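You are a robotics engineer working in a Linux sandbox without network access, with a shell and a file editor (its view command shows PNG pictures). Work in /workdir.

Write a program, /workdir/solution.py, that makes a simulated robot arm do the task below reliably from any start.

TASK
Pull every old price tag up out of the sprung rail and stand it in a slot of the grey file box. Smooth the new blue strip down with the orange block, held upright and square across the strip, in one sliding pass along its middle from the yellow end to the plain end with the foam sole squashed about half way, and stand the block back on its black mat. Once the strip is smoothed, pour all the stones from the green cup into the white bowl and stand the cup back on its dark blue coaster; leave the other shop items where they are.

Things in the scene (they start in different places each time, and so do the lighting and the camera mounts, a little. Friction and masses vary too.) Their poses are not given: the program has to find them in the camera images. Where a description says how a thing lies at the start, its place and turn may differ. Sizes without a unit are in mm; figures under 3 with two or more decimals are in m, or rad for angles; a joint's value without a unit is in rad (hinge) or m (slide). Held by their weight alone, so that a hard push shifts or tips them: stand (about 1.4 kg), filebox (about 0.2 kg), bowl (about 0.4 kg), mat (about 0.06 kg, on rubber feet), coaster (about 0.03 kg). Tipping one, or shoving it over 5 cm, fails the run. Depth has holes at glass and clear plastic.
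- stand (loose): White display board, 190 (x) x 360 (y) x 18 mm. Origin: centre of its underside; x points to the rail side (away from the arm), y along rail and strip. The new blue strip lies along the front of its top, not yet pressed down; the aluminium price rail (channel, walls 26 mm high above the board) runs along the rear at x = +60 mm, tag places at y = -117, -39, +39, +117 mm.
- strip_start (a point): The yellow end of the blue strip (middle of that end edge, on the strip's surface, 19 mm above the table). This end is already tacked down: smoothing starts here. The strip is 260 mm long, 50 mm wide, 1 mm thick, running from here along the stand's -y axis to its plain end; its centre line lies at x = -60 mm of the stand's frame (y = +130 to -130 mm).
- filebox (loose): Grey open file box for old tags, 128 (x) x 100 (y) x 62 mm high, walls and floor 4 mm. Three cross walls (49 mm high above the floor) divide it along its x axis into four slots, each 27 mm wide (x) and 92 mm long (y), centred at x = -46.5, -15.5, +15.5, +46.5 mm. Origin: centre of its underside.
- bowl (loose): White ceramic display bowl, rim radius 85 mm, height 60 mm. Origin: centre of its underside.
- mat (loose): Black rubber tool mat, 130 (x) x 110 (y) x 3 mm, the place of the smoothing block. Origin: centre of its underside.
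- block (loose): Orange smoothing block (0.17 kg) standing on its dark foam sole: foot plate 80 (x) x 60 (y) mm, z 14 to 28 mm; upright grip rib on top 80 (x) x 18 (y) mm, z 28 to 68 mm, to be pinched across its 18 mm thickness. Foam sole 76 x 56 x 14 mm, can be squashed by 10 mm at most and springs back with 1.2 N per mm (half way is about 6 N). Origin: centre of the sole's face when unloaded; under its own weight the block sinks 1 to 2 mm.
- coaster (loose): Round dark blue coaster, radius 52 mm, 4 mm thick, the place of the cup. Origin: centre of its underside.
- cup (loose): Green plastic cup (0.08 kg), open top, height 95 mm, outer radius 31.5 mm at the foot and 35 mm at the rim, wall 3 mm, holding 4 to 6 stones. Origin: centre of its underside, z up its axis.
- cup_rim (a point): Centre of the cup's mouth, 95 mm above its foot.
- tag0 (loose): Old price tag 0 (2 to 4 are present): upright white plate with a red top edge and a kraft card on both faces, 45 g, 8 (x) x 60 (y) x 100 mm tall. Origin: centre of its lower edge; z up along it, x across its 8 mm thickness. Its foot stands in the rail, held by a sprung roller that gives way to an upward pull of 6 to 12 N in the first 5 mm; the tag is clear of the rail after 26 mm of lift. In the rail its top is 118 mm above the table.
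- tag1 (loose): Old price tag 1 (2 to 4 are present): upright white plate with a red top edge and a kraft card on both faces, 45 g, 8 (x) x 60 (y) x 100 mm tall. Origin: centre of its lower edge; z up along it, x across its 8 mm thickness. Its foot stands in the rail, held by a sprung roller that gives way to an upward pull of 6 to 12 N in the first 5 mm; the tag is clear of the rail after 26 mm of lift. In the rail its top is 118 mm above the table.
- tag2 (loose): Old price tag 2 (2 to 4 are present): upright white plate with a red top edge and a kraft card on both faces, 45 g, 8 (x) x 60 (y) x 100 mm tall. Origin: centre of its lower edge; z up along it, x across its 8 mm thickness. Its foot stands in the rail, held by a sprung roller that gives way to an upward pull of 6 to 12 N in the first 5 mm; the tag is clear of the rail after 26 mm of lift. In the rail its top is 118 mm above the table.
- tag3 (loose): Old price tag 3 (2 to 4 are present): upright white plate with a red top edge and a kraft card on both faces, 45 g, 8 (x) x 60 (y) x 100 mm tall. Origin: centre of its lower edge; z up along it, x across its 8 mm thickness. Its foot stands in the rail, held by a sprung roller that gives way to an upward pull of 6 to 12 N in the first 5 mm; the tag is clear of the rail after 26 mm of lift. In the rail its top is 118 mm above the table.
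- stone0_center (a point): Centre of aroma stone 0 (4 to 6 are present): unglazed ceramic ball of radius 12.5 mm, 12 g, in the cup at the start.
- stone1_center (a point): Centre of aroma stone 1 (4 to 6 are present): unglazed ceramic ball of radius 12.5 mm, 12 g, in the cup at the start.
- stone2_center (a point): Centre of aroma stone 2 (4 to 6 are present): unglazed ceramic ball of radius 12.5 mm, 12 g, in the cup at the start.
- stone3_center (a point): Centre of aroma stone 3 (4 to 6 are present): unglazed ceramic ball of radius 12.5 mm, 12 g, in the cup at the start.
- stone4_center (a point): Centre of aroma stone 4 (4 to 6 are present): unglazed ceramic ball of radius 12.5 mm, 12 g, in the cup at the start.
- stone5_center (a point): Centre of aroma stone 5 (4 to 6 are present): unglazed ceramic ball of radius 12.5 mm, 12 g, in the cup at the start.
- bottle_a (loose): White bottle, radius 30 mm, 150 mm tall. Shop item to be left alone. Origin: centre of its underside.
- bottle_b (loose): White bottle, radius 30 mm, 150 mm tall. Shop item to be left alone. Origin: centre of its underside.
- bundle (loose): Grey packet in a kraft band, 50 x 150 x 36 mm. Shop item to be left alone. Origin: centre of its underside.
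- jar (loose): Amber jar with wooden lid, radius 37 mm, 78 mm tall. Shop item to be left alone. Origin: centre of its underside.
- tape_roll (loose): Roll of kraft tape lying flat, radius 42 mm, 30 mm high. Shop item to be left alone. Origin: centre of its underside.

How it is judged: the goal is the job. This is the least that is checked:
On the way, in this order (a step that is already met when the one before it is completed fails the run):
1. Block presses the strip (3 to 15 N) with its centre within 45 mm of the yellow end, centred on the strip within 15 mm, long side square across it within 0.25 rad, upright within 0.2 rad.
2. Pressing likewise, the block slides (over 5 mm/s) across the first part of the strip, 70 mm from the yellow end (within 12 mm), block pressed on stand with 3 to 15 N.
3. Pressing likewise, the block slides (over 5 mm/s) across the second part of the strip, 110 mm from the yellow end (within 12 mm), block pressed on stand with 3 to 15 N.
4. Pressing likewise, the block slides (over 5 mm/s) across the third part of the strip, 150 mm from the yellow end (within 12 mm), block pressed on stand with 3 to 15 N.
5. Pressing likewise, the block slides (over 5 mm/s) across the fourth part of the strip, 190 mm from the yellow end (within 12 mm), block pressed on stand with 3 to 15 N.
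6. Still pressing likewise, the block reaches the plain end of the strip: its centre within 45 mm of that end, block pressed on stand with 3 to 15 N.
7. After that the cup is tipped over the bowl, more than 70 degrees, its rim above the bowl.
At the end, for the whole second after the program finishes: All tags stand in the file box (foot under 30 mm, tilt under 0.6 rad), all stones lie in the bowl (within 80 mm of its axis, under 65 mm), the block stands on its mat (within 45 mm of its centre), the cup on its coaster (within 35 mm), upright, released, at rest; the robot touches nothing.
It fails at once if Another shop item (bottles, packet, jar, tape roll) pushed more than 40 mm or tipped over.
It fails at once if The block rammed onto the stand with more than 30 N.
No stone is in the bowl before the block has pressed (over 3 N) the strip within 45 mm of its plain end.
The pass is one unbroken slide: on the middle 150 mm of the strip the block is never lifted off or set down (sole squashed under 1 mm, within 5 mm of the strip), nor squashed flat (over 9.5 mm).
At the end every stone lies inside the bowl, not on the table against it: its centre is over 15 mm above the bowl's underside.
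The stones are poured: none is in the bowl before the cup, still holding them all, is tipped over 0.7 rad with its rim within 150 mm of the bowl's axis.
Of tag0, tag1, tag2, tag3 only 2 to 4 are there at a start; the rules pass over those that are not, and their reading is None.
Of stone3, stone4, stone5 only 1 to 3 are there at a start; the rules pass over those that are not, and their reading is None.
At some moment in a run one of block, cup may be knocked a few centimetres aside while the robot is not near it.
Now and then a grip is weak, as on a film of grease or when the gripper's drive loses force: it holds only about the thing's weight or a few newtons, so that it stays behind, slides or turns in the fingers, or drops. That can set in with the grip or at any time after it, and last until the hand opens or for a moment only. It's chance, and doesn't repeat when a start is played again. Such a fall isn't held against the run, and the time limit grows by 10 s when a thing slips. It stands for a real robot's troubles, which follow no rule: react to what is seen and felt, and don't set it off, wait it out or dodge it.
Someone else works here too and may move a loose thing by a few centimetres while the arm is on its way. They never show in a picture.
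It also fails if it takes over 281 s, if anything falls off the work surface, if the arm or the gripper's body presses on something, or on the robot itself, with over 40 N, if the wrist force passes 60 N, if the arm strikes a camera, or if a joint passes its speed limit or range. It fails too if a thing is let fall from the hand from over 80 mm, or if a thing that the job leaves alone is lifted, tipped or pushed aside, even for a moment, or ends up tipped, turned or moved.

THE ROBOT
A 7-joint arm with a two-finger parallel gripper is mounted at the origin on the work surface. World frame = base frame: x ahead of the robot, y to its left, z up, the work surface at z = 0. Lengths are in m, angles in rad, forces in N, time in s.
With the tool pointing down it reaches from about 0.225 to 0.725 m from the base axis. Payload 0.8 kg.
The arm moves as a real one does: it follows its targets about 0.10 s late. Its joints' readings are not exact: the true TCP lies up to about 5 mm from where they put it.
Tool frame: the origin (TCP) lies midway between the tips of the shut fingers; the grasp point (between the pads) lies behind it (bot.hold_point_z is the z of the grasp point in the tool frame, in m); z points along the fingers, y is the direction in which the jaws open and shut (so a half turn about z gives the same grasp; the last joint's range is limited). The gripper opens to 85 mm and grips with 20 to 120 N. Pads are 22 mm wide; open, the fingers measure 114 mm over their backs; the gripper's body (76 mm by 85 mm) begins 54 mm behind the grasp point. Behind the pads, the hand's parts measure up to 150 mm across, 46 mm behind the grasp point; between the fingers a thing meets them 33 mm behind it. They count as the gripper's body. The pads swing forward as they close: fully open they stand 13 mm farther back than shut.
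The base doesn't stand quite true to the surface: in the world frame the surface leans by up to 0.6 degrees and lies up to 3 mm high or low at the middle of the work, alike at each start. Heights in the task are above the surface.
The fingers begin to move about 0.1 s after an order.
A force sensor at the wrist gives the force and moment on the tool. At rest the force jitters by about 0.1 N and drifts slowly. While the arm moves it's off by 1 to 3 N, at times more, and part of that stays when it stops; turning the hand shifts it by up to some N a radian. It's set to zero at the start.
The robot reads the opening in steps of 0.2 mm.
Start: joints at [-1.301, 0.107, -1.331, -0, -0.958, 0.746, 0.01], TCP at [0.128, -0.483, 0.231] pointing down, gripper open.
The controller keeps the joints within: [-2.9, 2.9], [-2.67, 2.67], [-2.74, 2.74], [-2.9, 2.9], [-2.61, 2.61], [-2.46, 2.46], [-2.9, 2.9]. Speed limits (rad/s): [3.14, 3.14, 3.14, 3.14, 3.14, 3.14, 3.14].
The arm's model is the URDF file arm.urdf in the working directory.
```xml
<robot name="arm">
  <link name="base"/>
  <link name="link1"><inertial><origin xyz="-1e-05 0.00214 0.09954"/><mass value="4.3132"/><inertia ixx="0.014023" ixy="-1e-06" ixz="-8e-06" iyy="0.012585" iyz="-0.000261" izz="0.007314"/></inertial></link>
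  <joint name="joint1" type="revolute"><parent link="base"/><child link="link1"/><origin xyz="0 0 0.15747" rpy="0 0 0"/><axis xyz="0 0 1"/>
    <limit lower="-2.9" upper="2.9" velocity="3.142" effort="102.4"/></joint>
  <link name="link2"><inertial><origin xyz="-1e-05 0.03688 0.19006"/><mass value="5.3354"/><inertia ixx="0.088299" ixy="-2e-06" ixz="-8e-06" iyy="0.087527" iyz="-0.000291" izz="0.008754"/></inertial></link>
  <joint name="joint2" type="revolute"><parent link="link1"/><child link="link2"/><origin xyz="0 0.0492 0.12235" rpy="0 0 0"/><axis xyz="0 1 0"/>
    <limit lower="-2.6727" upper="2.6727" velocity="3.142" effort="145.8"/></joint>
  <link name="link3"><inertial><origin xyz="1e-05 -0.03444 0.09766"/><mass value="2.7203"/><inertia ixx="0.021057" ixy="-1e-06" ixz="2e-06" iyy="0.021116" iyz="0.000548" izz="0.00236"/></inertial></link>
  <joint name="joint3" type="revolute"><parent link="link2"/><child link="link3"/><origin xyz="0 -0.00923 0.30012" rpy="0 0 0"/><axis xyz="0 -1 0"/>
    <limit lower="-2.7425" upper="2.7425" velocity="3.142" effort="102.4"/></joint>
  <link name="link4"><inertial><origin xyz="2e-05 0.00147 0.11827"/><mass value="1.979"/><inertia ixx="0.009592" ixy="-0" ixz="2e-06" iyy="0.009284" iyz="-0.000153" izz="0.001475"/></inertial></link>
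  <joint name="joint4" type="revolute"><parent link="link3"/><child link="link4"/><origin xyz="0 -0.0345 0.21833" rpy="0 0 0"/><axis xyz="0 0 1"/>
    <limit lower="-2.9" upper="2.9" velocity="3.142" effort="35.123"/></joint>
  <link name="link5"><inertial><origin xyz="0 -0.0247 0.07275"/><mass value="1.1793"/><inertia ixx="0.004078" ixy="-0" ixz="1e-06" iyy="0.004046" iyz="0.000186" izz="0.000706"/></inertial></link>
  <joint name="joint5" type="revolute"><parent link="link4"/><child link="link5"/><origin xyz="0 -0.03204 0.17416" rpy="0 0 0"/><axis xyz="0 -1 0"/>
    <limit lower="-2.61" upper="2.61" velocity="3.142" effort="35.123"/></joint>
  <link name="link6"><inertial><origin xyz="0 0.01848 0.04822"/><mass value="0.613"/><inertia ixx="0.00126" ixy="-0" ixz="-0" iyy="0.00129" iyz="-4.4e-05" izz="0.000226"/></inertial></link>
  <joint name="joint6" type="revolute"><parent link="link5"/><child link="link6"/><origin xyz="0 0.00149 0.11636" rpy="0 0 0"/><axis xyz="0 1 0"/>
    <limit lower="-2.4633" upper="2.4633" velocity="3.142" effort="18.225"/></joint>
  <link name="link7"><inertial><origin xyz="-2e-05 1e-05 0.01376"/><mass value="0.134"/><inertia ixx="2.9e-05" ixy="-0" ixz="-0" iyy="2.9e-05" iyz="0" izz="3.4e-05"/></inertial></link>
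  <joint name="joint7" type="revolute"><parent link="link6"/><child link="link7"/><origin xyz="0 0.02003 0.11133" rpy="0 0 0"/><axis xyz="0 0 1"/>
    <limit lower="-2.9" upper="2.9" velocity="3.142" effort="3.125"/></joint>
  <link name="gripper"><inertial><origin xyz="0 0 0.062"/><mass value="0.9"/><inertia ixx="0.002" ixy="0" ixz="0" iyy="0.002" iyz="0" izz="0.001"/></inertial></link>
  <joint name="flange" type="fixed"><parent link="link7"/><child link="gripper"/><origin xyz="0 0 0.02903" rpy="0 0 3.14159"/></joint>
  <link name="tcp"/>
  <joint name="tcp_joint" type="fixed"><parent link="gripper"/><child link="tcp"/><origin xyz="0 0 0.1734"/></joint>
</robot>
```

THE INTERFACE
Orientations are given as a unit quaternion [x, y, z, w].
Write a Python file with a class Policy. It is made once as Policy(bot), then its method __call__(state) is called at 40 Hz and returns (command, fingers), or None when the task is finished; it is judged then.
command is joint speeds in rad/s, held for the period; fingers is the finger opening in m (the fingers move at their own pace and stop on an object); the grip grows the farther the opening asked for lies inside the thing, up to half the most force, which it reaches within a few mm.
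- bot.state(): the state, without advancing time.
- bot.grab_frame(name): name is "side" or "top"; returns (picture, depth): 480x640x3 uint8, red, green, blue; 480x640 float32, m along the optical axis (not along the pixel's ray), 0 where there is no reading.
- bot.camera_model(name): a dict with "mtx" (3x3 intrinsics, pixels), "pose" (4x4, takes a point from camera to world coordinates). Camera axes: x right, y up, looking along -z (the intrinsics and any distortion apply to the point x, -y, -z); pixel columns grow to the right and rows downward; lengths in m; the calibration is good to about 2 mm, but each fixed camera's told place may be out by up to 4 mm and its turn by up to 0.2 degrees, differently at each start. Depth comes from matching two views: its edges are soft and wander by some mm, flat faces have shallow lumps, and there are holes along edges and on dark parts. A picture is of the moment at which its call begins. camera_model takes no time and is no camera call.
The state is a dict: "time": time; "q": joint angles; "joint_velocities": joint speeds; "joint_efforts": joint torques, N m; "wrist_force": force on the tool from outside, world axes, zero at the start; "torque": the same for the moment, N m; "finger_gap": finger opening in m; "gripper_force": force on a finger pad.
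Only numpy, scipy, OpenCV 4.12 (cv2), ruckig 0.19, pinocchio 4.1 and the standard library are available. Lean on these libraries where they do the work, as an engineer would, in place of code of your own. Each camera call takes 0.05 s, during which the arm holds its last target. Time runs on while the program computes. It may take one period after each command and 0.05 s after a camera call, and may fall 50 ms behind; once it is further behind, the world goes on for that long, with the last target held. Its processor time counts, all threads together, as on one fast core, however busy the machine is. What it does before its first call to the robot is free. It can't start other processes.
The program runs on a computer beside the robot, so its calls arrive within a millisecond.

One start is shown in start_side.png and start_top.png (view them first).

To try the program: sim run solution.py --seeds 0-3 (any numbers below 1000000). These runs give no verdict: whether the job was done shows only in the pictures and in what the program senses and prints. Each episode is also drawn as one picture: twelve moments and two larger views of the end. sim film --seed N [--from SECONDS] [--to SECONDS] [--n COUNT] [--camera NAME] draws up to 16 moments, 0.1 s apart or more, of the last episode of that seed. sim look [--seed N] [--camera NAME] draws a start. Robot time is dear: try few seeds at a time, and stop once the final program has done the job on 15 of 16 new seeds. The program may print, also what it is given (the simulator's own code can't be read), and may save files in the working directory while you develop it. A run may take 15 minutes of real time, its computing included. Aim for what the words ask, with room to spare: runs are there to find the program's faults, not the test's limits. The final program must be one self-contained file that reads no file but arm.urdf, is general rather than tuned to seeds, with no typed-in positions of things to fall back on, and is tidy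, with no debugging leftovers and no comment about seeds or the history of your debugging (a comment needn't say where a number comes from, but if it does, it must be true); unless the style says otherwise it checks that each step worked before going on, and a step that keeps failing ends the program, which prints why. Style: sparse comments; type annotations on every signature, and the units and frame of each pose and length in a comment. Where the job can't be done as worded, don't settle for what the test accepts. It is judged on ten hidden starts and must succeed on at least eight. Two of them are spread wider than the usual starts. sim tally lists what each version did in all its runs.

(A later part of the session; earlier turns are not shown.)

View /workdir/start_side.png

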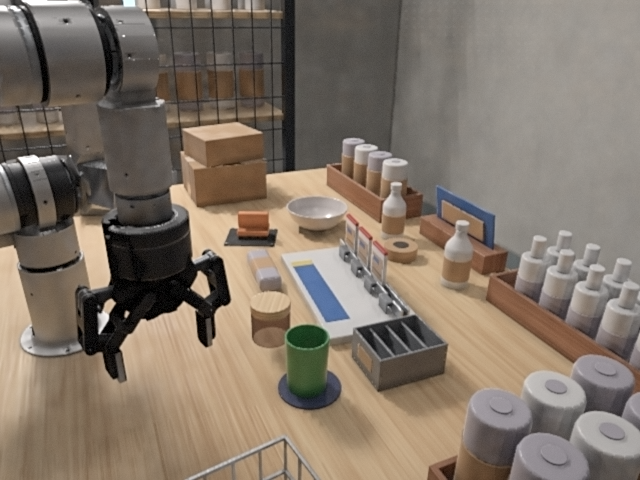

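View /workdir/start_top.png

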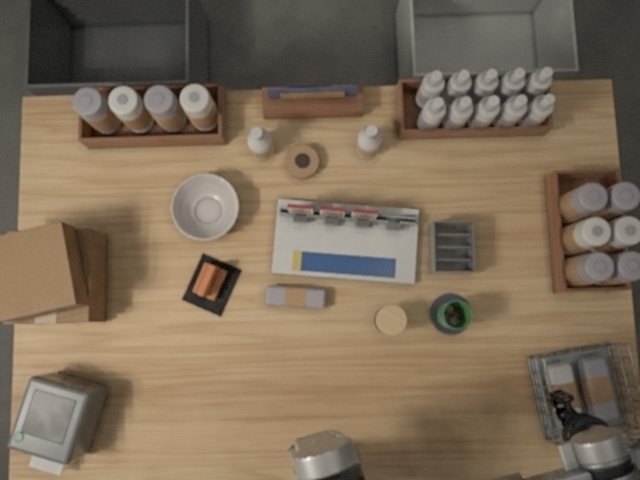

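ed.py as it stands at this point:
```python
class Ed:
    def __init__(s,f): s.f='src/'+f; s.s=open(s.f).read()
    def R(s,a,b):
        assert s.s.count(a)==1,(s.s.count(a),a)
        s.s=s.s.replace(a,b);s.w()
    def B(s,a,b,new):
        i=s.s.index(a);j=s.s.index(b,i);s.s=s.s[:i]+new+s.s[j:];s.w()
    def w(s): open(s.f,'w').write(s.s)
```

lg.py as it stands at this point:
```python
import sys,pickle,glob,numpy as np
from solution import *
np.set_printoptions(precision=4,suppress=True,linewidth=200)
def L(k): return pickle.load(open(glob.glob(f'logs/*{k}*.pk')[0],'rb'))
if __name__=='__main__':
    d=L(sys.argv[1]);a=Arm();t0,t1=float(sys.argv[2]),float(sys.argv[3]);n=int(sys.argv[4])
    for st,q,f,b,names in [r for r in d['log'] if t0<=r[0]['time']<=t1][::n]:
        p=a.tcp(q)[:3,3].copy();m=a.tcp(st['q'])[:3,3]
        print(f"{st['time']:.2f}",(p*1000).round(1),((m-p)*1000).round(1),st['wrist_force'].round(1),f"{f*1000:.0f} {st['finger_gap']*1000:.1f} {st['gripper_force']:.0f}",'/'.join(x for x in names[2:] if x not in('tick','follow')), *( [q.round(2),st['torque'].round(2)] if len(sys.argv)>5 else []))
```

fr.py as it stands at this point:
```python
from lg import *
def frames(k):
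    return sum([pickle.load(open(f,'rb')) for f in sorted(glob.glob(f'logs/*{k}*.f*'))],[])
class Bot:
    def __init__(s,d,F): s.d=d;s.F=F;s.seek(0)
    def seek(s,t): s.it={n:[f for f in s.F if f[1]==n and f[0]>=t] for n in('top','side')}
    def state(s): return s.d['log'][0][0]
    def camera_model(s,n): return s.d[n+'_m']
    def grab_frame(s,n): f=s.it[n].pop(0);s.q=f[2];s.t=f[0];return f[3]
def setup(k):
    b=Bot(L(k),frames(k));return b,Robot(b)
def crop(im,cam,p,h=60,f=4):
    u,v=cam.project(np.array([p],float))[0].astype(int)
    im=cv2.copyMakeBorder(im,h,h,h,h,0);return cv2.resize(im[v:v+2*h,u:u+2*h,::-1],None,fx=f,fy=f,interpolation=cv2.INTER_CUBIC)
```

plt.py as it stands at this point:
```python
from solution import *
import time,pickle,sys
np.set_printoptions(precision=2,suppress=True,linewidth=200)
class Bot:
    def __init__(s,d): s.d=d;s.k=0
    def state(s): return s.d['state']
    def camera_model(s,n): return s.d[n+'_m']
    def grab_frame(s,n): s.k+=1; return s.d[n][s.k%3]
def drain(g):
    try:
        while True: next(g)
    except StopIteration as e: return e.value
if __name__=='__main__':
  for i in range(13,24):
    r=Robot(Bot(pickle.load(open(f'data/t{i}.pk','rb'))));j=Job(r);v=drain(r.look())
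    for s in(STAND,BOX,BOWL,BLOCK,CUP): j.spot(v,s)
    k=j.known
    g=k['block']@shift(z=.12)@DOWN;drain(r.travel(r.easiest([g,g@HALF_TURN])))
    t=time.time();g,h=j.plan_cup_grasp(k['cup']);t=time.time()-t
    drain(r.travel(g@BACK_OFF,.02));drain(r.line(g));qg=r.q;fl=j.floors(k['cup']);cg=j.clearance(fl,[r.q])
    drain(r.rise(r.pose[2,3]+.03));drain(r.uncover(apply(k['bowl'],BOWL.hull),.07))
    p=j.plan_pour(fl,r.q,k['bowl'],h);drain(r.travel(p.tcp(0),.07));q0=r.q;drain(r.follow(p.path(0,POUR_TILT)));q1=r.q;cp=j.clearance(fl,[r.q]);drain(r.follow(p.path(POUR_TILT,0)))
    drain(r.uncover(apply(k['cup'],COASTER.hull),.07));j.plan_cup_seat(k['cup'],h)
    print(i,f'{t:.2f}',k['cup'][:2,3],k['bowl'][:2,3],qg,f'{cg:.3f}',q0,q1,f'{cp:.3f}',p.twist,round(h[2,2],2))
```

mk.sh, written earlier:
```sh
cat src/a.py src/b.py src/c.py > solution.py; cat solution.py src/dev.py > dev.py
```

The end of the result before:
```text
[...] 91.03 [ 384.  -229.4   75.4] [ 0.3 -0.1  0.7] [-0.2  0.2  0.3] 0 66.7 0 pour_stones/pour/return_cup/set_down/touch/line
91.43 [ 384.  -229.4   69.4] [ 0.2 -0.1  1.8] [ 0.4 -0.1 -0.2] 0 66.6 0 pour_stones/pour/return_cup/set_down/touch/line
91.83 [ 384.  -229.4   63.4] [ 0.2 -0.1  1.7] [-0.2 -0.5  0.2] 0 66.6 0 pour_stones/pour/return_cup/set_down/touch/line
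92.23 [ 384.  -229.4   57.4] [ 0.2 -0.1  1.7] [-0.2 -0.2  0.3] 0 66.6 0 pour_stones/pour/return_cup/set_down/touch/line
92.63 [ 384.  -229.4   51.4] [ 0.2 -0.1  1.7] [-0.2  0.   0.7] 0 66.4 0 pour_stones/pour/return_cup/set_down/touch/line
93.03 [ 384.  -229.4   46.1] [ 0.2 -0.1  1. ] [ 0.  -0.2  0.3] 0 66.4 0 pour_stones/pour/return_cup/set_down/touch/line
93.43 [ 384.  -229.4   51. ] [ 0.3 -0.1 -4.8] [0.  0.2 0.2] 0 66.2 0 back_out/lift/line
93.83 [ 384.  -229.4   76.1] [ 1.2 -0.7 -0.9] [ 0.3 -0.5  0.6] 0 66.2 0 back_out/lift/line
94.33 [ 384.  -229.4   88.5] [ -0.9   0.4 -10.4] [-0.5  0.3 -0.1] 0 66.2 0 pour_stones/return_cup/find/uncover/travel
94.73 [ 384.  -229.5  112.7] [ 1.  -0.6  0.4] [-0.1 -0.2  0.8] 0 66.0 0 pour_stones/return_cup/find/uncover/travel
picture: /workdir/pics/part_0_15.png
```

```bash
cd /workdir && python3 - <<'E'
from ed import Ed
c=Ed('c.py')
c.R('''        robot = self.robot
        if robot.load is not None and not self.poured and (yield from self.cup_has_turned()):
            yield from self.return_cup()
        if not self.poured:
            if robot.load is None:
''','''        robot = self.robot
        if not self.poured:
            if robot.load is not None:
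                yield from self.check_cup_grip()
            else:
''')
c.B('''    def pour(self)''','''    def plan_cup_seat''','''    def check_cup_grip(self) -> Steps:
        """If the cup is slipping, stand it straight back where it was taken, to be gripped afresh."""
        if (yield from self.cup_has_turned()) or self.robot.faltered:
            seat = yield from self.carry_cup(self.known[CUP.name])
            yield from self.release_cup(seat)
            raise Setback("the grip on the cup gave way")

    def pour(self) -> Steps:
        robot = self.robot
        bowl = yield from self.find(BOWL)
        pour = self.plan_pour(robot.q, bowl.pose, self.hold)
        if pour is None:
            yield from self.return_cup()
            raise Setback("the cup cannot be poured as it is held")
        yield from robot.travel(pour.tcp(0.0))
        yield from self.check_cup_grip()
        yield from self.confirm(bowl)
        yield from robot.follow(pour.path(0.0, 0.7), spin=0.8)
        yield from self.check_cup_grip()
        yield from robot.follow(pour.path(0.7, POUR_TILT), spin=0.3)
        yield from robot.wait(1.0)
        self.poured = not (yield from self.cup_has_turned())
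        if not self.poured:
            yield from self.stand_cup_back()
        yield from robot.follow(pour.path(POUR_TILT, 0.0), spin=1.0)

    def return_cup(self) -> Steps:
        """See the cup stand on its coaster, carrying it there if it does not."""
        robot = self.robot
        if robot.load is None:
            if (yield from self.stands_on(CUP, COASTER, 0.02)):
                return
            yield from self.take_cup()
        if robot.faltered:
            yield from self.stand_cup_back()
        coaster = yield from self.find(COASTER)
        robot.relief.erase(coaster.pose, CUP_RADIUS + 0.025)
        seat = yield from self.carry_cup(coaster.pose)
        yield from self.confirm(coaster)
        yield from self.release_cup(seat)
        self.known[CUP.name] = coaster.pose

    def carry_cup(self, place: Array) -> Steps:
        """Bring the cup upright over a place (m, world); returns the TCP pose (m, world) that stands it there."""
        for _ in range(3):
            seat = self.plan_cup_seat(place)
            yield from self.robot.travel(shift(z=0.035) @ seat)
            if not (yield from self.cup_has_turned()):
                break
        return seat

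    def release_cup(self, seat: Array) -> Steps:
        """Stand the cup down at about this TCP pose (m, world) and back away."""
        robot = self.robot
        yield from self.set_down(seat)
        yield from robot.open(0.085)
        yield from robot.line(robot.pose @ BACK_OFF, 0.12)

''')
c.B('''    def check_cup_grip''','''    def pour(self)''','''    def check_cup_grip(self) -> Steps:
        if (yield from self.cup_has_turned()) or self.robot.faltered:
            yield from self.stand_cup_back()

    def stand_cup_back(self) -> Steps:
        """Stand a slipping cup straight back where it was taken, to be gripped afresh."""
        seat = yield from self.carry_cup(self.known[CUP.name])
        yield from self.release_cup(seat)
        raise Setback("the grip on the cup gave way")

''')
c.R('''    def plan_cup_seat(self, coaster: Array) -> Array:
        """TCP pose (m, world) that stands the held cup on the coaster (m, world)."""''','''    def plan_cup_seat(self, place: Array) -> Array:
        """TCP pose (m, world) that stands the held cup on a coaster at this place (m, world)."""''')
c.R("seats = [coaster @ shift","seats = [place @ shift")
c.R("there is no room to stand the cup on its coaster","there is no room to stand the cup down")
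c.R('''False if none is missing from the box."""
        robot = self.robot
''','''False if none is missing from the box."""
''')
c.w()
E
sh mk.sh; python3 -m pyflakes solution.py; cat ends.py; python3 ends.py pics/film_60_14.png pics/film_60_16.png; python3 lg.py 9096 36 47 20
```

View /workdir/pics/film_60_16.png

```text
import cv2,sys,numpy as np
ims=[cv2.resize(cv2.imread(f)[675+150:675+340,100:500],None,fx=2.4,fy=2.4,interpolation=cv2.INTER_CUBIC) for f in sys.argv[1:]]
for i,f in zip(ims,sys.argv[1:]): cv2.putText(i,f.split('_')[-1][:-4],(5,25),0,.9,(0,0,255),2)
if len(ims)%2: ims.append(ims[0]*0)
cv2.imwrite('m.png',np.vstack([np.hstack(ims[i:i+2]) for i in range(0,len(ims),2)]))
36.00 [ 530.3 -397.4  221.7] [ 7.5 47.5 -6.4] [-2.3 -0.1  2. ] 50 50.0 0 smooth_strip/return_block/take_block/travel
36.50 [ 462.8 -579.8  221.7] [ 14.4  30.3 -10.9] [-1.3 -3.3  0.1] 50 50.0 0 smooth_strip/return_block/take_block/travel
37.00 [ 448.2 -605.2  211.6] [1.5 1.  8.2] [ 0.  -0.3  0.6] 50 50.0 0 smooth_strip/return_block/take_block/travel
37.50 [ 448.2 -605.2   96. ] [ 0.   2.  13.2] [1.1 0.4 0.1] 50 50.0 0 smooth_strip/return_block/take_block/travel
38.10 [ 448.2 -605.2   90.6] [ 0.  -0.1 -0.5] [-0.1 -0.2  0.6] 50 50.0 0 smooth_strip/return_block/take_block/touch/feel
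38.60 [ 448.1 -605.3   67.3] [ 0.1 -0.1  7.4] [ 0.5  0.7 -0.2] 50 50.0 0 smooth_strip/return_block/take_block/touch/line
39.10 [ 448.3 -605.3   89.7] [ -0.9   0.9 -14.7] [-0.2  0.3  0.1] 66 66.0 0 back_out/line
39.60 [ 448.4 -605.1  134.4] [-0.1 -0.5 -1.5] [0.9 0.5 0.4] 66 66.0 0 back_out/line
40.10 [ 448.4 -605.1  207.2] [ -0.1   0.2 -25.4] [0.2 0.5 0.1] 66 66.0 0 smooth_strip/return_block/stands_on/find/uncover/travel
40.60 [ 439.8 -597.4  221.4] [ 6.9 -5.   0.5] [ 0.9 -0.3  0.5] 66 66.0 0 smooth_strip/return_block/stands_on/find/uncover/travel
41.10 [ 355.  -517.1  221.7] [ 24.2 -24.    2.8] [-1.2 -0.9  0.1] 66 66.0 0 smooth_strip/return_block/stands_on/find/uncover/travel
41.60 [ 284.1 -441.1  221.7] [ 10.  -11.1   5.1] [-1.1  1.3  1.6] 66 66.0 0 smooth_strip/return_block/stands_on/find/uncover/travel
42.10 [ 280.9 -437.5  195.6] [ 0.8 -1.2 19.8] [-0.1  0.5  2. ] 66 66.0 0 smooth_strip/return_block/stands_on/find/uncover/travel
42.85 [ 280.9 -437.5  170.6] [ 0.1 -0.2 -0.3] [ 0.2  0.1 -0.1] 66 66.0 0 smooth_strip/return_block/take_block/find/look/wait
43.55 [ 324.5 -399.6  170.6] [-23.5 -22.3   0. ] [-1.5 -2.3 -0.7] 50 50.0 0 smooth_strip/return_block/take_block/travel
44.05 [ 441.8 -223.1  170.6] [-19.5 -45.9   0.7] [ 1.6 -2.1 -1.6] 50 50.0 0 smooth_strip/return_block/take_block/travel
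44.55 [474.2 -15.7 170.6] [  2.2 -48.1   1.2] [-0.7 -2.2  2.1] 50 50.0 0 smooth_strip/return_block/take_block/travel
45.05 [444.4 120.8 170.6] [  6.1 -12.8   1.6] [-0.3 -0.3 -2.7] 50 50.0 0 smooth_strip/return_block/take_block/travel
45.55 [443.2 123.8 130.8] [ 1.7 -0.2 25.2] [-0.1  0.4 -0. ] 50 50.0 0 smooth_strip/return_block/take_block/travel
46.05 [443.2 123.8  87.3] [ 0.7 -0.1  0.6] [0.4 0.2 0.6] 50 50.0 0 smooth_strip/return_block/take_block/touch/wait
46.65 [443.2 123.7  76. ] [1.3 0.4 7.8] [0.6 1.1 0.3] 50 50.0 0 smooth_strip/return_block/take_block/touch/line
```

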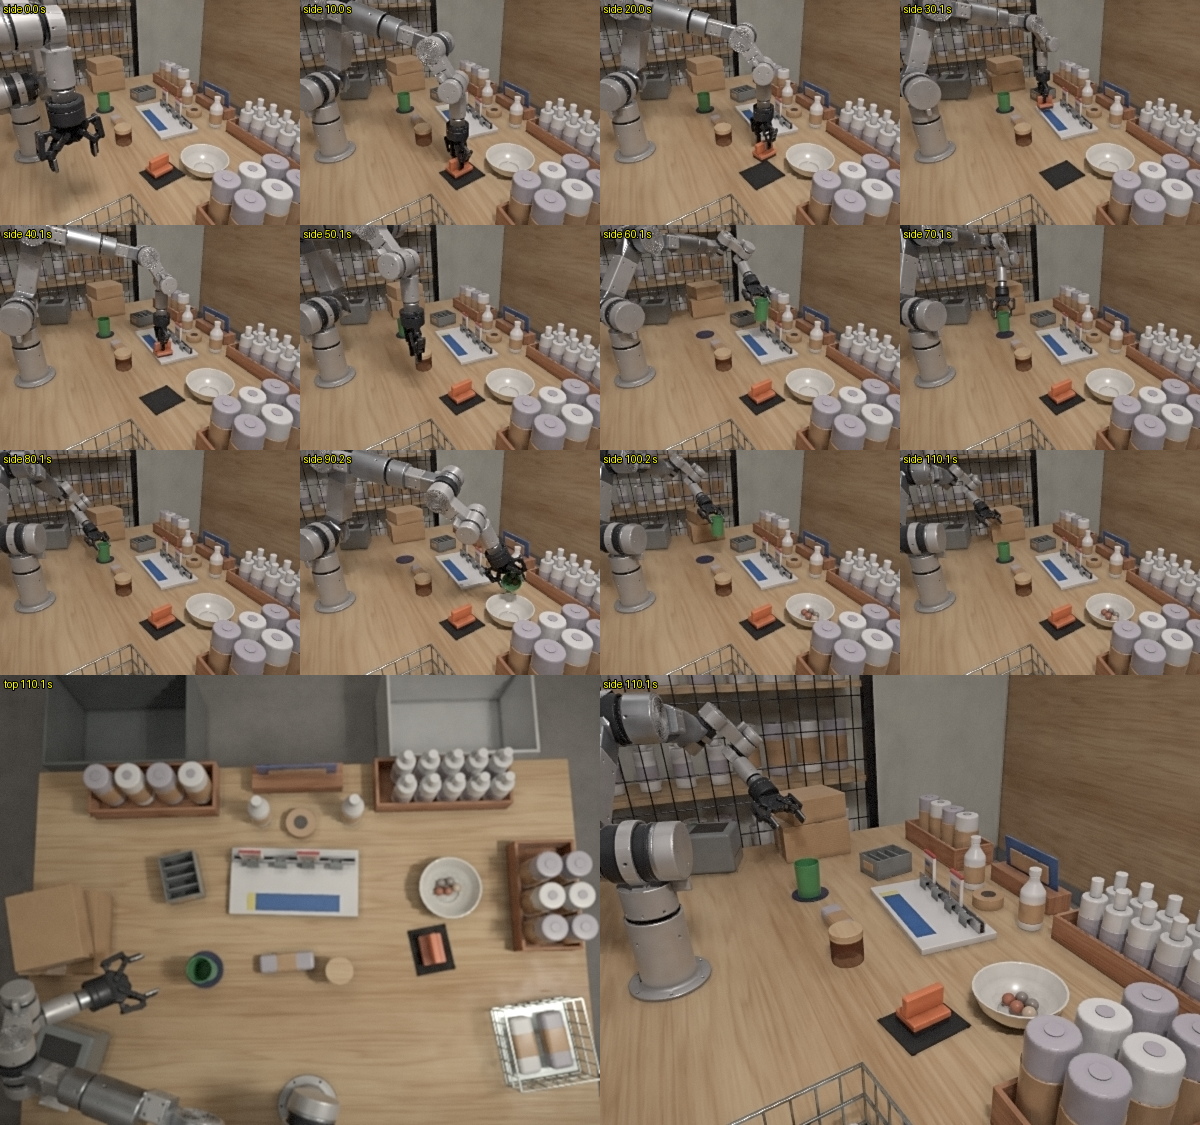

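```bash
cd /workdir && cat > t12.py <<'E'
from fr import *
import plt as P
def sc(v,sh):
    own,hid=v.masks(sh);g,s=v._search(sh,own,hid,None);q=v.locate(sh);return f"{sh.name} {g[:2].round(2)} {s:.2f} {'ok' if q is not None else '--'}"
for k in ['9095','9096','9098','28649','28653','11432']:
    d=L(k);F=frames(k);b=Bot(d,F);r=Robot(b);T=[f[0] for f in F if f[1]=='top']
    ts=np.array([l[0]['time'] for l in d['log']]);last=-1
    for t in T[4:-1]:
        n=d['log'][max(0,np.searchsorted(ts,t-0.06)-1)][4]
        if 'look' in n and t-last>0.3:
            last=t;b.seek(t-1e-6);v=r.top.look(2)
            if k[0]=='9' and t<75 or 'tag' not in n[3] and 'tag' not in n[2]: print(k,round(t,1),'/'.join(n[3:-2]).ljust(42),sc(v,BLOCK),'|',sc(v,CUP))
for i in range(24):
    r=Robot(P.Bot(pickle.load(open(f'data/t{i}.pk','rb'))));v=r.top.look(2);print(i,sc(v,BLOCK),'|',sc(v,CUP),'|',sc(v,BOX),'|',sc(v,BOWL),'|',sc(v,STRIP))
E
python3 t12.py
```

```text
9095 1.9 look                                       block [0.38 0.21] 0.91 ok | cup [ 0.4  -0.34] 0.85 ok
9095 2.3 take_block/find/look                       block [0.38 0.22] 0.91 ok | cup [ 0.4  -0.34] 0.86 ok
9095 12.0 make_pass/find/look                        block [ 0.44 -0.6 ] 0.58 ok | cup [ 0.4  -0.34] 0.85 ok
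9095 15.8 take_block/find/look                       block [0.38 0.22] 0.90 ok | cup [ 0.4  -0.34] 0.85 ok
9095 24.0 make_pass/find/look                        block [ 0.44 -0.6 ] 0.57 ok | cup [ 0.4  -0.34] 0.84 ok
9095 39.8 return_block/find/look                     block [ 0.44 -0.6 ] 0.60 ok | cup [ 0.4  -0.33] 0.75 ok
9095 48.9 return_block/stands_on/find/look           block [0.38 0.21] 0.90 ok | cup [ 0.4  -0.34] 0.84 ok
9095 49.2 take_cup/find/look                         block [0.38 0.21] 0.91 ok | cup [ 0.38 -0.32] 0.87 ok
9095 53.4 take_cup/find/look                         block [0.38 0.21] 0.92 ok | cup [ 0.38 -0.32] 0.90 ok
9095 59.1 pour/find/look                             block [0.38 0.21] 0.90 ok | cup [ 0.38 -0.32] 0.85 ok
9095 72.0 return_cup/find/look                       block [0.38 0.21] 0.91 ok | cup [ 0.61 -0.42] 0.75 ok
9095 80.2 find/look                                  block [0.38 0.21] 0.91 ok | cup [ 0.4  -0.33] 0.85 ok
9095 81.7 return_block/stands_on/find/look           block [0.38 0.21] 0.92 ok | cup [ 0.4  -0.33] 0.85 ok
9095 82.9 return_cup/stands_on/find/look             block [0.38 0.21] 0.92 ok | cup [ 0.4  -0.33] 0.85 ok
9096 1.9 look                                       block [0.29 0.35] 0.89 ok | cup [ 0.39 -0.23] 0.93 ok
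9096 2.3 take_block/find/look                       block [0.29 0.35] 0.90 ok | cup [ 0.39 -0.23] 0.92 ok
9096 12.5 make_pass/find/look                        block [ 0.44 -0.58] 0.46 ok | cup [ 0.39 -0.23] 0.92 ok
9096 28.4 return_block/find/look                     block [ 0.44 -0.57] 0.45 ok | cup [ 0.39 -0.23] 0.76 ok
9096 33.1 return_block/stands_on/find/look           block [ 0.44 -0.6 ] 0.45 ok | cup [ 0.39 -0.23] 0.93 ok
9096 33.5 return_block/take_block/find/look          block [ 0.45 -0.6 ] 0.47 ok | cup [ 0.39 -0.23] 0.92 ok
9096 42.6 return_block/stands_on/find/look           block [0.44 0.12] 0.89 ok | cup [ 0.42 -0.24] 0.91 ok
9096 43.0 return_block/take_block/find/look          block [0.44 0.12] 0.89 ok | cup [ 0.42 -0.24] 0.92 ok
9096 51.9 return_block/find/look                     block [ 0.45 -0.6 ] 0.43 ok | cup [ 0.42 -0.24] 0.91 ok
9096 59.7 return_block/stands_on/find/look           block [0.29 0.36] 0.88 ok | cup [ 0.42 -0.24] 0.93 ok
9096 60.1 take_cup/find/look                         block [0.29 0.36] 0.87 ok | cup [ 0.42 -0.24] 0.93 ok
9096 67.1 pour/find/look                             block [0.29 0.36] 0.87 ok | cup [ 0.42 -0.25] 0.89 ok
9096 74.1 pour/return_cup/find/look                  block [0.29 0.36] 0.88 ok | cup [ 0.53 -0.01] 0.28 --
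9096 86.1 pour/find/look                             block [0.29 0.36] 0.88 ok | cup [ 0.42 -0.03] 0.75 ok
9096 87.3 pour/return_cup/find/look                  block [0.29 0.36] 0.88 ok | cup [ 0.42 -0.03] 0.75 ok
9096 96.0 return_cup/find/look                       block [0.29 0.36] 0.88 ok | cup [ 0.42 -0.03] 0.75 ok
9096 109.1 pour/find/look                             block [0.29 0.36] 0.87 ok | cup [ 0.42 -0.03] 0.75 ok
9096 111.0 pour/return_cup/find/look                  block [0.29 0.36] 0.86 ok | cup [ 0.42 -0.03] 0.74 ok
9096 125.5 pour/find/look                             block [0.29 0.36] 0.88 ok | cup [ 0.42 -0.03] 0.75 ok
9096 126.9 pour/return_cup/find/look                  block [0.29 0.36] 0.88 ok | cup [ 0.42 -0.03] 0.74 ok
9096 138.6 pour/find/look                             block [0.29 0.36] 0.87 ok | cup [ 0.42 -0.07] 0.74 ok
9096 140.6 pour/return_cup/find/look                  block [0.29 0.36] 0.88 ok | cup [ 0.42 -0.03] 0.75 ok
9098 1.9 look                                       block [ 0.4  -0.34] 0.91 ok | cup [0.36 0.28] 0.85 ok
9098 2.3 take_block/find/look                       block [ 0.4  -0.34] 0.90 ok | cup [0.36 0.28] 0.85 ok
9098 11.6 make_pass/find/look                        block [ 0.44 -0.6 ] 0.65 ok | cup [0.36 0.28] 0.84 ok
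9098 15.6 take_block/find/look                       block [ 0.46 -0.26] 0.75 ok | cup [0.36 0.28] 0.86 ok
9098 16.7 take_block/find/look                       block [ 0.46 -0.26] 0.89 ok | cup [0.36 0.28] 0.85 ok
9098 25.3 make_pass/find/look                        block [ 0.44 -0.6 ] 0.65 ok | cup [0.36 0.28] 0.84 ok
9098 41.7 return_block/find/look                     block [ 0.44 -0.6 ] 0.65 ok | cup [0.36 0.28] 0.86 ok
9098 49.8 return_block/stands_on/find/look           block [ 0.41 -0.35] 0.89 ok | cup [0.36 0.28] 0.85 ok
9098 50.2 take_cup/find/look                         block [ 0.4  -0.35] 0.90 ok | cup [0.36 0.28] 0.85 ok
9098 57.1 pour/find/look                             block [ 0.4  -0.35] 0.91 ok | cup [0.36 0.28] 0.82 ok
9098 64.4 pour/return_cup/find/look                  block [ 0.4  -0.35] 0.91 ok | cup [ 0.66 -0.32] 0.25 --
9098 75.4 take_cup/find/look                         block [ 0.4  -0.35] 0.90 ok | cup [0.36 0.28] 0.85 ok
9098 81.1 pour/find/look                             block [ 0.4  -0.35] 0.91 ok | cup [0.36 0.28] 0.82 ok
9098 96.6 return_cup/find/look                       block [ 0.4  -0.35] 0.92 ok | cup [ 0.63 -0.4 ] 0.74 ok
9098 107.3 find/look                                  block [ 0.41 -0.35] 0.90 ok | cup [0.36 0.28] 0.85 ok
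9098 107.7 return_block/stands_on/find/look           block [ 0.4  -0.35] 0.91 ok | cup [0.36 0.28] 0.85 ok
9098 108.2 return_cup/stands_on/find/look             block [ 0.41 -0.35] 0.91 ok | cup [0.36 0.28] 0.85 ok
28649 1.8 look                                       block [0.46 0.27] 0.91 ok | cup [ 0.36 -0.39] 0.86 ok
28649 105.0 make_pass/find/look                        block [ 0.65 -0.58] 0.38 ok | cup [ 0.36 -0.39] 0.86 ok
28649 120.2 return_block/find/look                     block [ 0.65 -0.58] 0.36 ok | cup [ 0.36 -0.39] 0.86 ok
28649 129.2 return_block/stands_on/find/look           block [0.44 0.28] 0.90 ok | cup [ 0.36 -0.39] 0.86 ok
28649 129.6 take_cup/find/look                         block [0.44 0.28] 0.89 ok | cup [ 0.36 -0.39] 0.86 ok
28649 136.9 pour/find/look                             block [0.44 0.28] 0.90 ok | cup [ 0.36 -0.39] 0.84 ok
28649 152.7 return_cup/find/look                       block [0.44 0.28] 0.89 ok | cup [0.61 0.4 ] 0.72 ok
28649 163.6 find/look                                  block [0.44 0.28] 0.90 ok | cup [ 0.36 -0.39] 0.85 ok
28649 163.9 return_cup/stands_on/find/look             block [0.44 0.28] 0.90 ok | cup [ 0.36 -0.39] 0.86 ok
28649 164.2 stands_on/find/look                        block [0.44 0.28] 0.89 ok | cup [ 0.36 -0.39] 0.85 ok
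28649 164.6 stands_on/find/look                        block [0.44 0.28] 0.89 ok | cup [ 0.36 -0.39] 0.86 ok
28653 1.8 look                                       block [ 0.42 -0.29] 0.89 ok | cup [0.36 0.38] 0.83 ok
28653 56.5 take_block/find/look                       block [ 0.42 -0.29] 0.88 ok | cup [0.33 0.41] 0.84 ok
28653 65.6 make_pass/find/look                        block [0.42 0.57] 0.56 ok | cup [0.33 0.41] 0.85 ok
28653 83.5 return_block/find/look                     block [ 0.66 -0.6 ] 0.60 ok | cup [0.33 0.41] 0.85 ok
28653 91.3 return_block/stands_on/find/look           block [ 0.41 -0.28] 0.90 ok | cup [0.33 0.41] 0.85 ok
28653 91.8 take_cup/find/look                         block [ 0.41 -0.28] 0.90 ok | cup [0.33 0.41] 0.85 ok
28653 99.1 pour/find/look                             block [ 0.41 -0.28] 0.90 ok | cup [0.34 0.41] 0.78 ok
28653 104.1 pour/find/look                             block [ 0.41 -0.28] 0.90 ok | cup [0.35 0.4 ] 0.55 --
28653 116.0 return_cup/find/look                       block [ 0.41 -0.28] 0.89 ok | cup [0.54 0.44] 0.73 ok
28653 118.9 return_cup/find/look                       block [ 0.41 -0.28] 0.90 ok | cup [0.16 0.57] 0.23 --
28653 127.0 find/look                                  block [ 0.41 -0.28] 0.89 ok | cup [0.36 0.37] 0.84 ok
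28653 127.3 return_block/stands_on/find/look           block [ 0.41 -0.28] 0.89 ok | cup [0.36 0.37] 0.83 ok
28653 127.7 return_cup/stands_on/find/look             block [ 0.41 -0.28] 0.90 ok | cup [0.36 0.37] 0.84 ok
28653 128.1 return_cup/take_cup/find/look              block [ 0.41 -0.28] 0.89 ok | cup [0.36 0.37] 0.84 ok
28653 135.0 return_cup/find/look                       block [ 0.41 -0.28] 0.89 ok | cup [0.26 0.47] 0.65 ok
28653 144.3 stands_on/find/look                        block [ 0.41 -0.28] 0.90 ok | cup [0.36 0.36] 0.84 ok
11432 1.8 look                                       block [ 0.32 -0.38] 0.85 ok | cup [0.42 0.37] 0.90 ok
11432 69.6 take_block/find/look                       block [ 0.32 -0.38] 0.86 ok | cup [0.42 0.36] 0.89 ok
11432 78.1 make_pass/find/look                        block [ 0.44 -0.6 ] 0.71 ok | cup [0.42 0.36] 0.90 ok
11432 97.5 return_block/find/look                     block [ 0.66 -0.6 ] 0.63 ok | cup [0.42 0.36] 0.90 ok
11432 105.5 return_block/stands_on/find/look           block [ 0.32 -0.38] 0.86 ok | cup [0.42 0.37] 0.90 ok
11432 105.8 take_cup/find/look                         block [ 0.32 -0.38] 0.87 ok | cup [0.42 0.36] 0.90 ok
11432 114.6 pour/find/look                             block [ 0.32 -0.38] 0.85 ok | cup [0.28 0.31] 0.73 --
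11432 127.5 return_cup/find/look                       block [ 0.32 -0.38] 0.88 ok | cup [0.6  0.29] 0.78 ok
11432 135.6 find/look                                  block [ 0.32 -0.38] 0.85 ok | cup [0.4  0.37] 0.90 ok
11432 135.9 return_block/stands_on/find/look           block [ 0.32 -0.38] 0.86 ok | cup [0.4  0.37] 0.89 ok
11432 136.3 return_cup/stands_on/find/look             block [ 0.32 -0.38] 0.87 ok | cup [0.4  0.37] 0.90 ok
11432 136.6 stands_on/find/look                        block [ 0.32 -0.38] 0.86 ok | cup [0.4  0.37] 0.89 ok
0 block [ 0.44 -0.39] 0.90 ok | cup [0.44 0.42] 0.82 ok | file box [ 0.57 -0.24] 0.84 ok | bowl [0.6  0.36] 0.97 ok | strip [0.55 0.07] 0.89 ok
1 block [0.41 0.2 ] 0.91 ok | cup [ 0.31 -0.36] 0.82 ok | file box [ 0.57 -0.32] 0.83 ok | bowl [0.54 0.41] 0.96 ok | strip [0.55 0.05] 0.86 ok
2 block [ 0.36 -0.3 ] 0.88 ok | cup [0.36 0.25] 0.90 ok | file box [ 0.52 -0.43] 0.81 ok | bowl [0.52 0.43] 0.96 ok | strip [0.53 0.11] 0.88 ok
3 block [ 0.38 -0.31] 0.88 ok | cup [0.44 0.33] 0.84 ok | file box [0.62 0.32] 0.81 ok | bowl [ 0.59 -0.42] 0.97 ok | strip [0.46 0.03] 0.85 ok
4 block [ 0.38 -0.38] 0.87 ok | cup [0.42 0.35] 0.84 ok | file box [0.6  0.39] 0.80 ok | bowl [ 0.6  -0.39] 0.96 ok | strip [ 0.44 -0.04] 0.88 ok
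5 block [0.46 0.27] 0.90 ok | cup [ 0.36 -0.39] 0.86 ok | file box [ 0.6  -0.29] 0.83 ok | bowl [0.55 0.42] 0.97 ok | strip [0.41 0.01] 0.84 ok
6 block [ 0.42 -0.21] 0.87 ok | cup [0.36 0.38] 0.84 ok | file box [0.58 0.36] 0.82 ok | bowl [ 0.6 -0.3] 0.96 ok | strip [0.5  0.07] 0.81 ok
7 block [ 0.48 -0.26] 0.86 ok | cup [0.34 0.38] 0.82 ok | file box [0.56 0.45] 0.79 ok | bowl [ 0.66 -0.3 ] 0.94 ok | strip [0.54 0.1 ] 0.78 ok
8 block [ 0.42 -0.29] 0.88 ok | cup [0.38 0.26] 0.86 ok | file box [0.57 0.43] 0.80 ok | bowl [ 0.46 -0.47] 0.94 ok | strip [0.55 0.15] 0.78 ok
9 block [ 0.42 -0.29] 0.88 ok | cup [0.36 0.38] 0.82 ok | file box [ 0.5  -0.43] 0.70 ok | bowl [0.57 0.38] 0.94 ok | strip [ 0.53 -0.02] 0.78 ok
10 block [0.44 0.35] 0.87 ok | cup [ 0.38 -0.37] 0.85 ok | file box [0.6  0.26] 0.84 ok | bowl [ 0.57 -0.43] 0.97 ok | strip [ 0.45 -0.07] 0.89 ok
11 block [ 0.32 -0.38] 0.85 ok | cup [0.42 0.37] 0.90 ok | file box [ 0.67 -0.24] 0.85 ok | bowl [0.56 0.32] 0.97 ok | strip [ 0.42 -0.02] 0.80 ok
12 block [ 0.38 -0.28] 0.88 ok | cup [0.4  0.23] 0.87 ok | file box [ 0.57 -0.41] 0.78 ok | bowl [0.64 0.34] 0.94 ok | strip [0.57 0.04] 0.79 ok
13 block [0.32 0.31] 0.90 ok | cup [ 0.46 -0.32] 0.85 ok | file box [0.62 0.38] 0.83 ok | bowl [ 0.65 -0.24] 0.94 ok | strip [0.46 0.07] 0.79 ok
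14 block [0.38 0.21] 0.91 ok | cup [ 0.4  -0.34] 0.85 ok | file box [0.6  0.27] 0.84 ok | bowl [ 0.56 -0.43] 0.95 ok | strip [ 0.5  -0.12] 0.82 ok
15 block [0.29 0.35] 0.89 ok | cup [ 0.39 -0.23] 0.93 ok | file box [0.62 0.37] 0.79 ok | bowl [ 0.61 -0.39] 0.93 ok | strip [0.51 0.  ] 0.86 ok
16 block [ 0.4  -0.34] 0.90 ok | cup [0.36 0.28] 0.85 ok | file box [0.63 0.34] 0.82 ok | bowl [ 0.55 -0.41] 0.96 ok | strip [0.55 0.03] 0.82 ok
17 block [0.42 0.23] 0.90 ok | cup [ 0.29 -0.32] 0.83 ok | file box [0.58 0.36] 0.80 ok | bowl [ 0.47 -0.4 ] 0.96 ok | strip [ 0.55 -0.02] 0.83 ok
18 block [0.37 0.27] 0.89 ok | cup [ 0.42 -0.34] 0.81 ok | file box [ 0.56 -0.44] 0.83 ok | bowl [0.64 0.34] 0.96 ok | strip [ 0.5  -0.07] 0.85 ok
19 block [ 0.41 -0.35] 0.91 ok | cup [0.4  0.21] 0.92 ok | file box [0.5  0.45] 0.82 ok | bowl [ 0.63 -0.25] 0.96 ok | strip [0.55 0.15] 0.85 ok
20 block [ 0.46 -0.21] 0.89 ok | cup [0.36 0.41] 0.81 ok | file box [ 0.66 -0.27] 0.82 ok | bowl [0.54 0.41] 0.95 ok | strip [0.52 0.09] 0.87 ok
21 block [0.44 0.42] 0.88 ok | cup [ 0.4  -0.43] 0.83 ok | file box [0.64 0.35] 0.82 ok | bowl [ 0.62 -0.36] 0.95 ok | strip [0.48 0.05] 0.84 ok
22 block [ 0.4  -0.24] 0.90 ok | cup [0.34 0.32] 0.84 ok | file box [0.53 0.41] 0.83 ok | bowl [ 0.61 -0.29] 0.93 ok | strip [0.44 0.06] 0.83 ok
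23 block [ 0.44 -0.42] 0.88 ok | cup [0.34 0.34] 0.86 ok | file box [0.57 0.31] 0.82 ok | bowl [ 0.62 -0.34] 0.96 ok | strip [ 0.5  -0.05] 0.85 ok
```

```bash
cd /workdir && python3 - <<'E'
from ed import Ed
a=Ed('a.py')
a.R("        if score < 0.2:\n","        if score < (0.76 if shape is BLOCK else 0.2):  # the shop's wooden crates are nearly as orange as the block\n")
a.R('''            lift = lift if lift > 0.008 else 0.0
''','''            if lift < -0.022:
                return None
            lift = lift if lift > 0.008 else 0.0
''')
a.R('''    """A step went wrong and may be tried again."""
''','''    """A step went wrong and may be tried again."""


class Dropped(Setback):
    def __init__(self, name: str, place: Array) -> None:
        super().__init__(f"the {name} slipped out of the fingers")
        self.name, self.place = name, place  # m, world: a pose on the table under the hand
''')
a.w()
b=Ed('b.py')
b.R('''            name, self.load = self.load.name, None
            yield from self.brake(speeds)
            raise Setback(f"the {name} slipped out of the fingers")
''','''            dropped, self.load = Dropped(self.load.name, self.top.on_table(*self.actual[:2, 3], 0.0)), None
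            yield from self.brake(speeds)
            raise dropped
''')
b.w()
c=Ed('c.py')
c.R('''{what}: {setback}.")
''','''{what}: {setback}.")
                if isinstance(setback, Dropped):
                    self.known[setback.name] = setback.place
''')
c.w()
E
sh mk.sh; python3 -m pyflakes solution.py
cat > t13.py <<'E'
from fr import *
import plt as P
def sc(v,sh):
    own,hid=v.masks(sh);g,s=v._search(sh,own,hid,None);p=v.cloud(own,v.camera.on_table(*g));h=p[np.linalg.norm(p[:,:2],axis=1)<sh.reach,2];return round(1000*(np.percentile(h,95)-sh.hull[:,2].max()))
print([(sc(v,BLOCK),sc(v,CUP)) for v in (Robot(P.Bot(pickle.load(open(f'data/t{i}.pk','rb')))).top.look(2) for i in range(24))])
for k in ['9095','9096','9098','28649','28653','11432','28652','28654','16040','17570','20601']:
    d=L(k);F=frames(k);b=Bot(d,F);r=Robot(b);T=[f[0] for f in F if f[1]=='top' and (k!='9096' or f[0]<127)]
    b.seek(T[-2]-1e-6);v=r.top.look(2);print(k,sc(v,BLOCK),sc(v,CUP))
E
python3 t13.py
```

```text
[(-1, -16), (0, -17), (-1, -20), (-1, -17), (1, -17), (-1, -15), (0, -15), (1, -15), (0, -19), (0, -16), (0, -16), (1, -17), (0, -19), (1, -17), (0, -17), (0, -19), (0, -19), (1, -18), (0, -18), (0, -22), (1, -16), (0, -17), (-2, -17), (0, -15)]
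9095 0 -17
9096 0 -30
9098 0 -19
28649 0 -15
28653 1 -16
11432 0 -16
28652 1 -13
28654 1 -19
16040 -1 -16
17570 -1 -21
20601 2 -19
```

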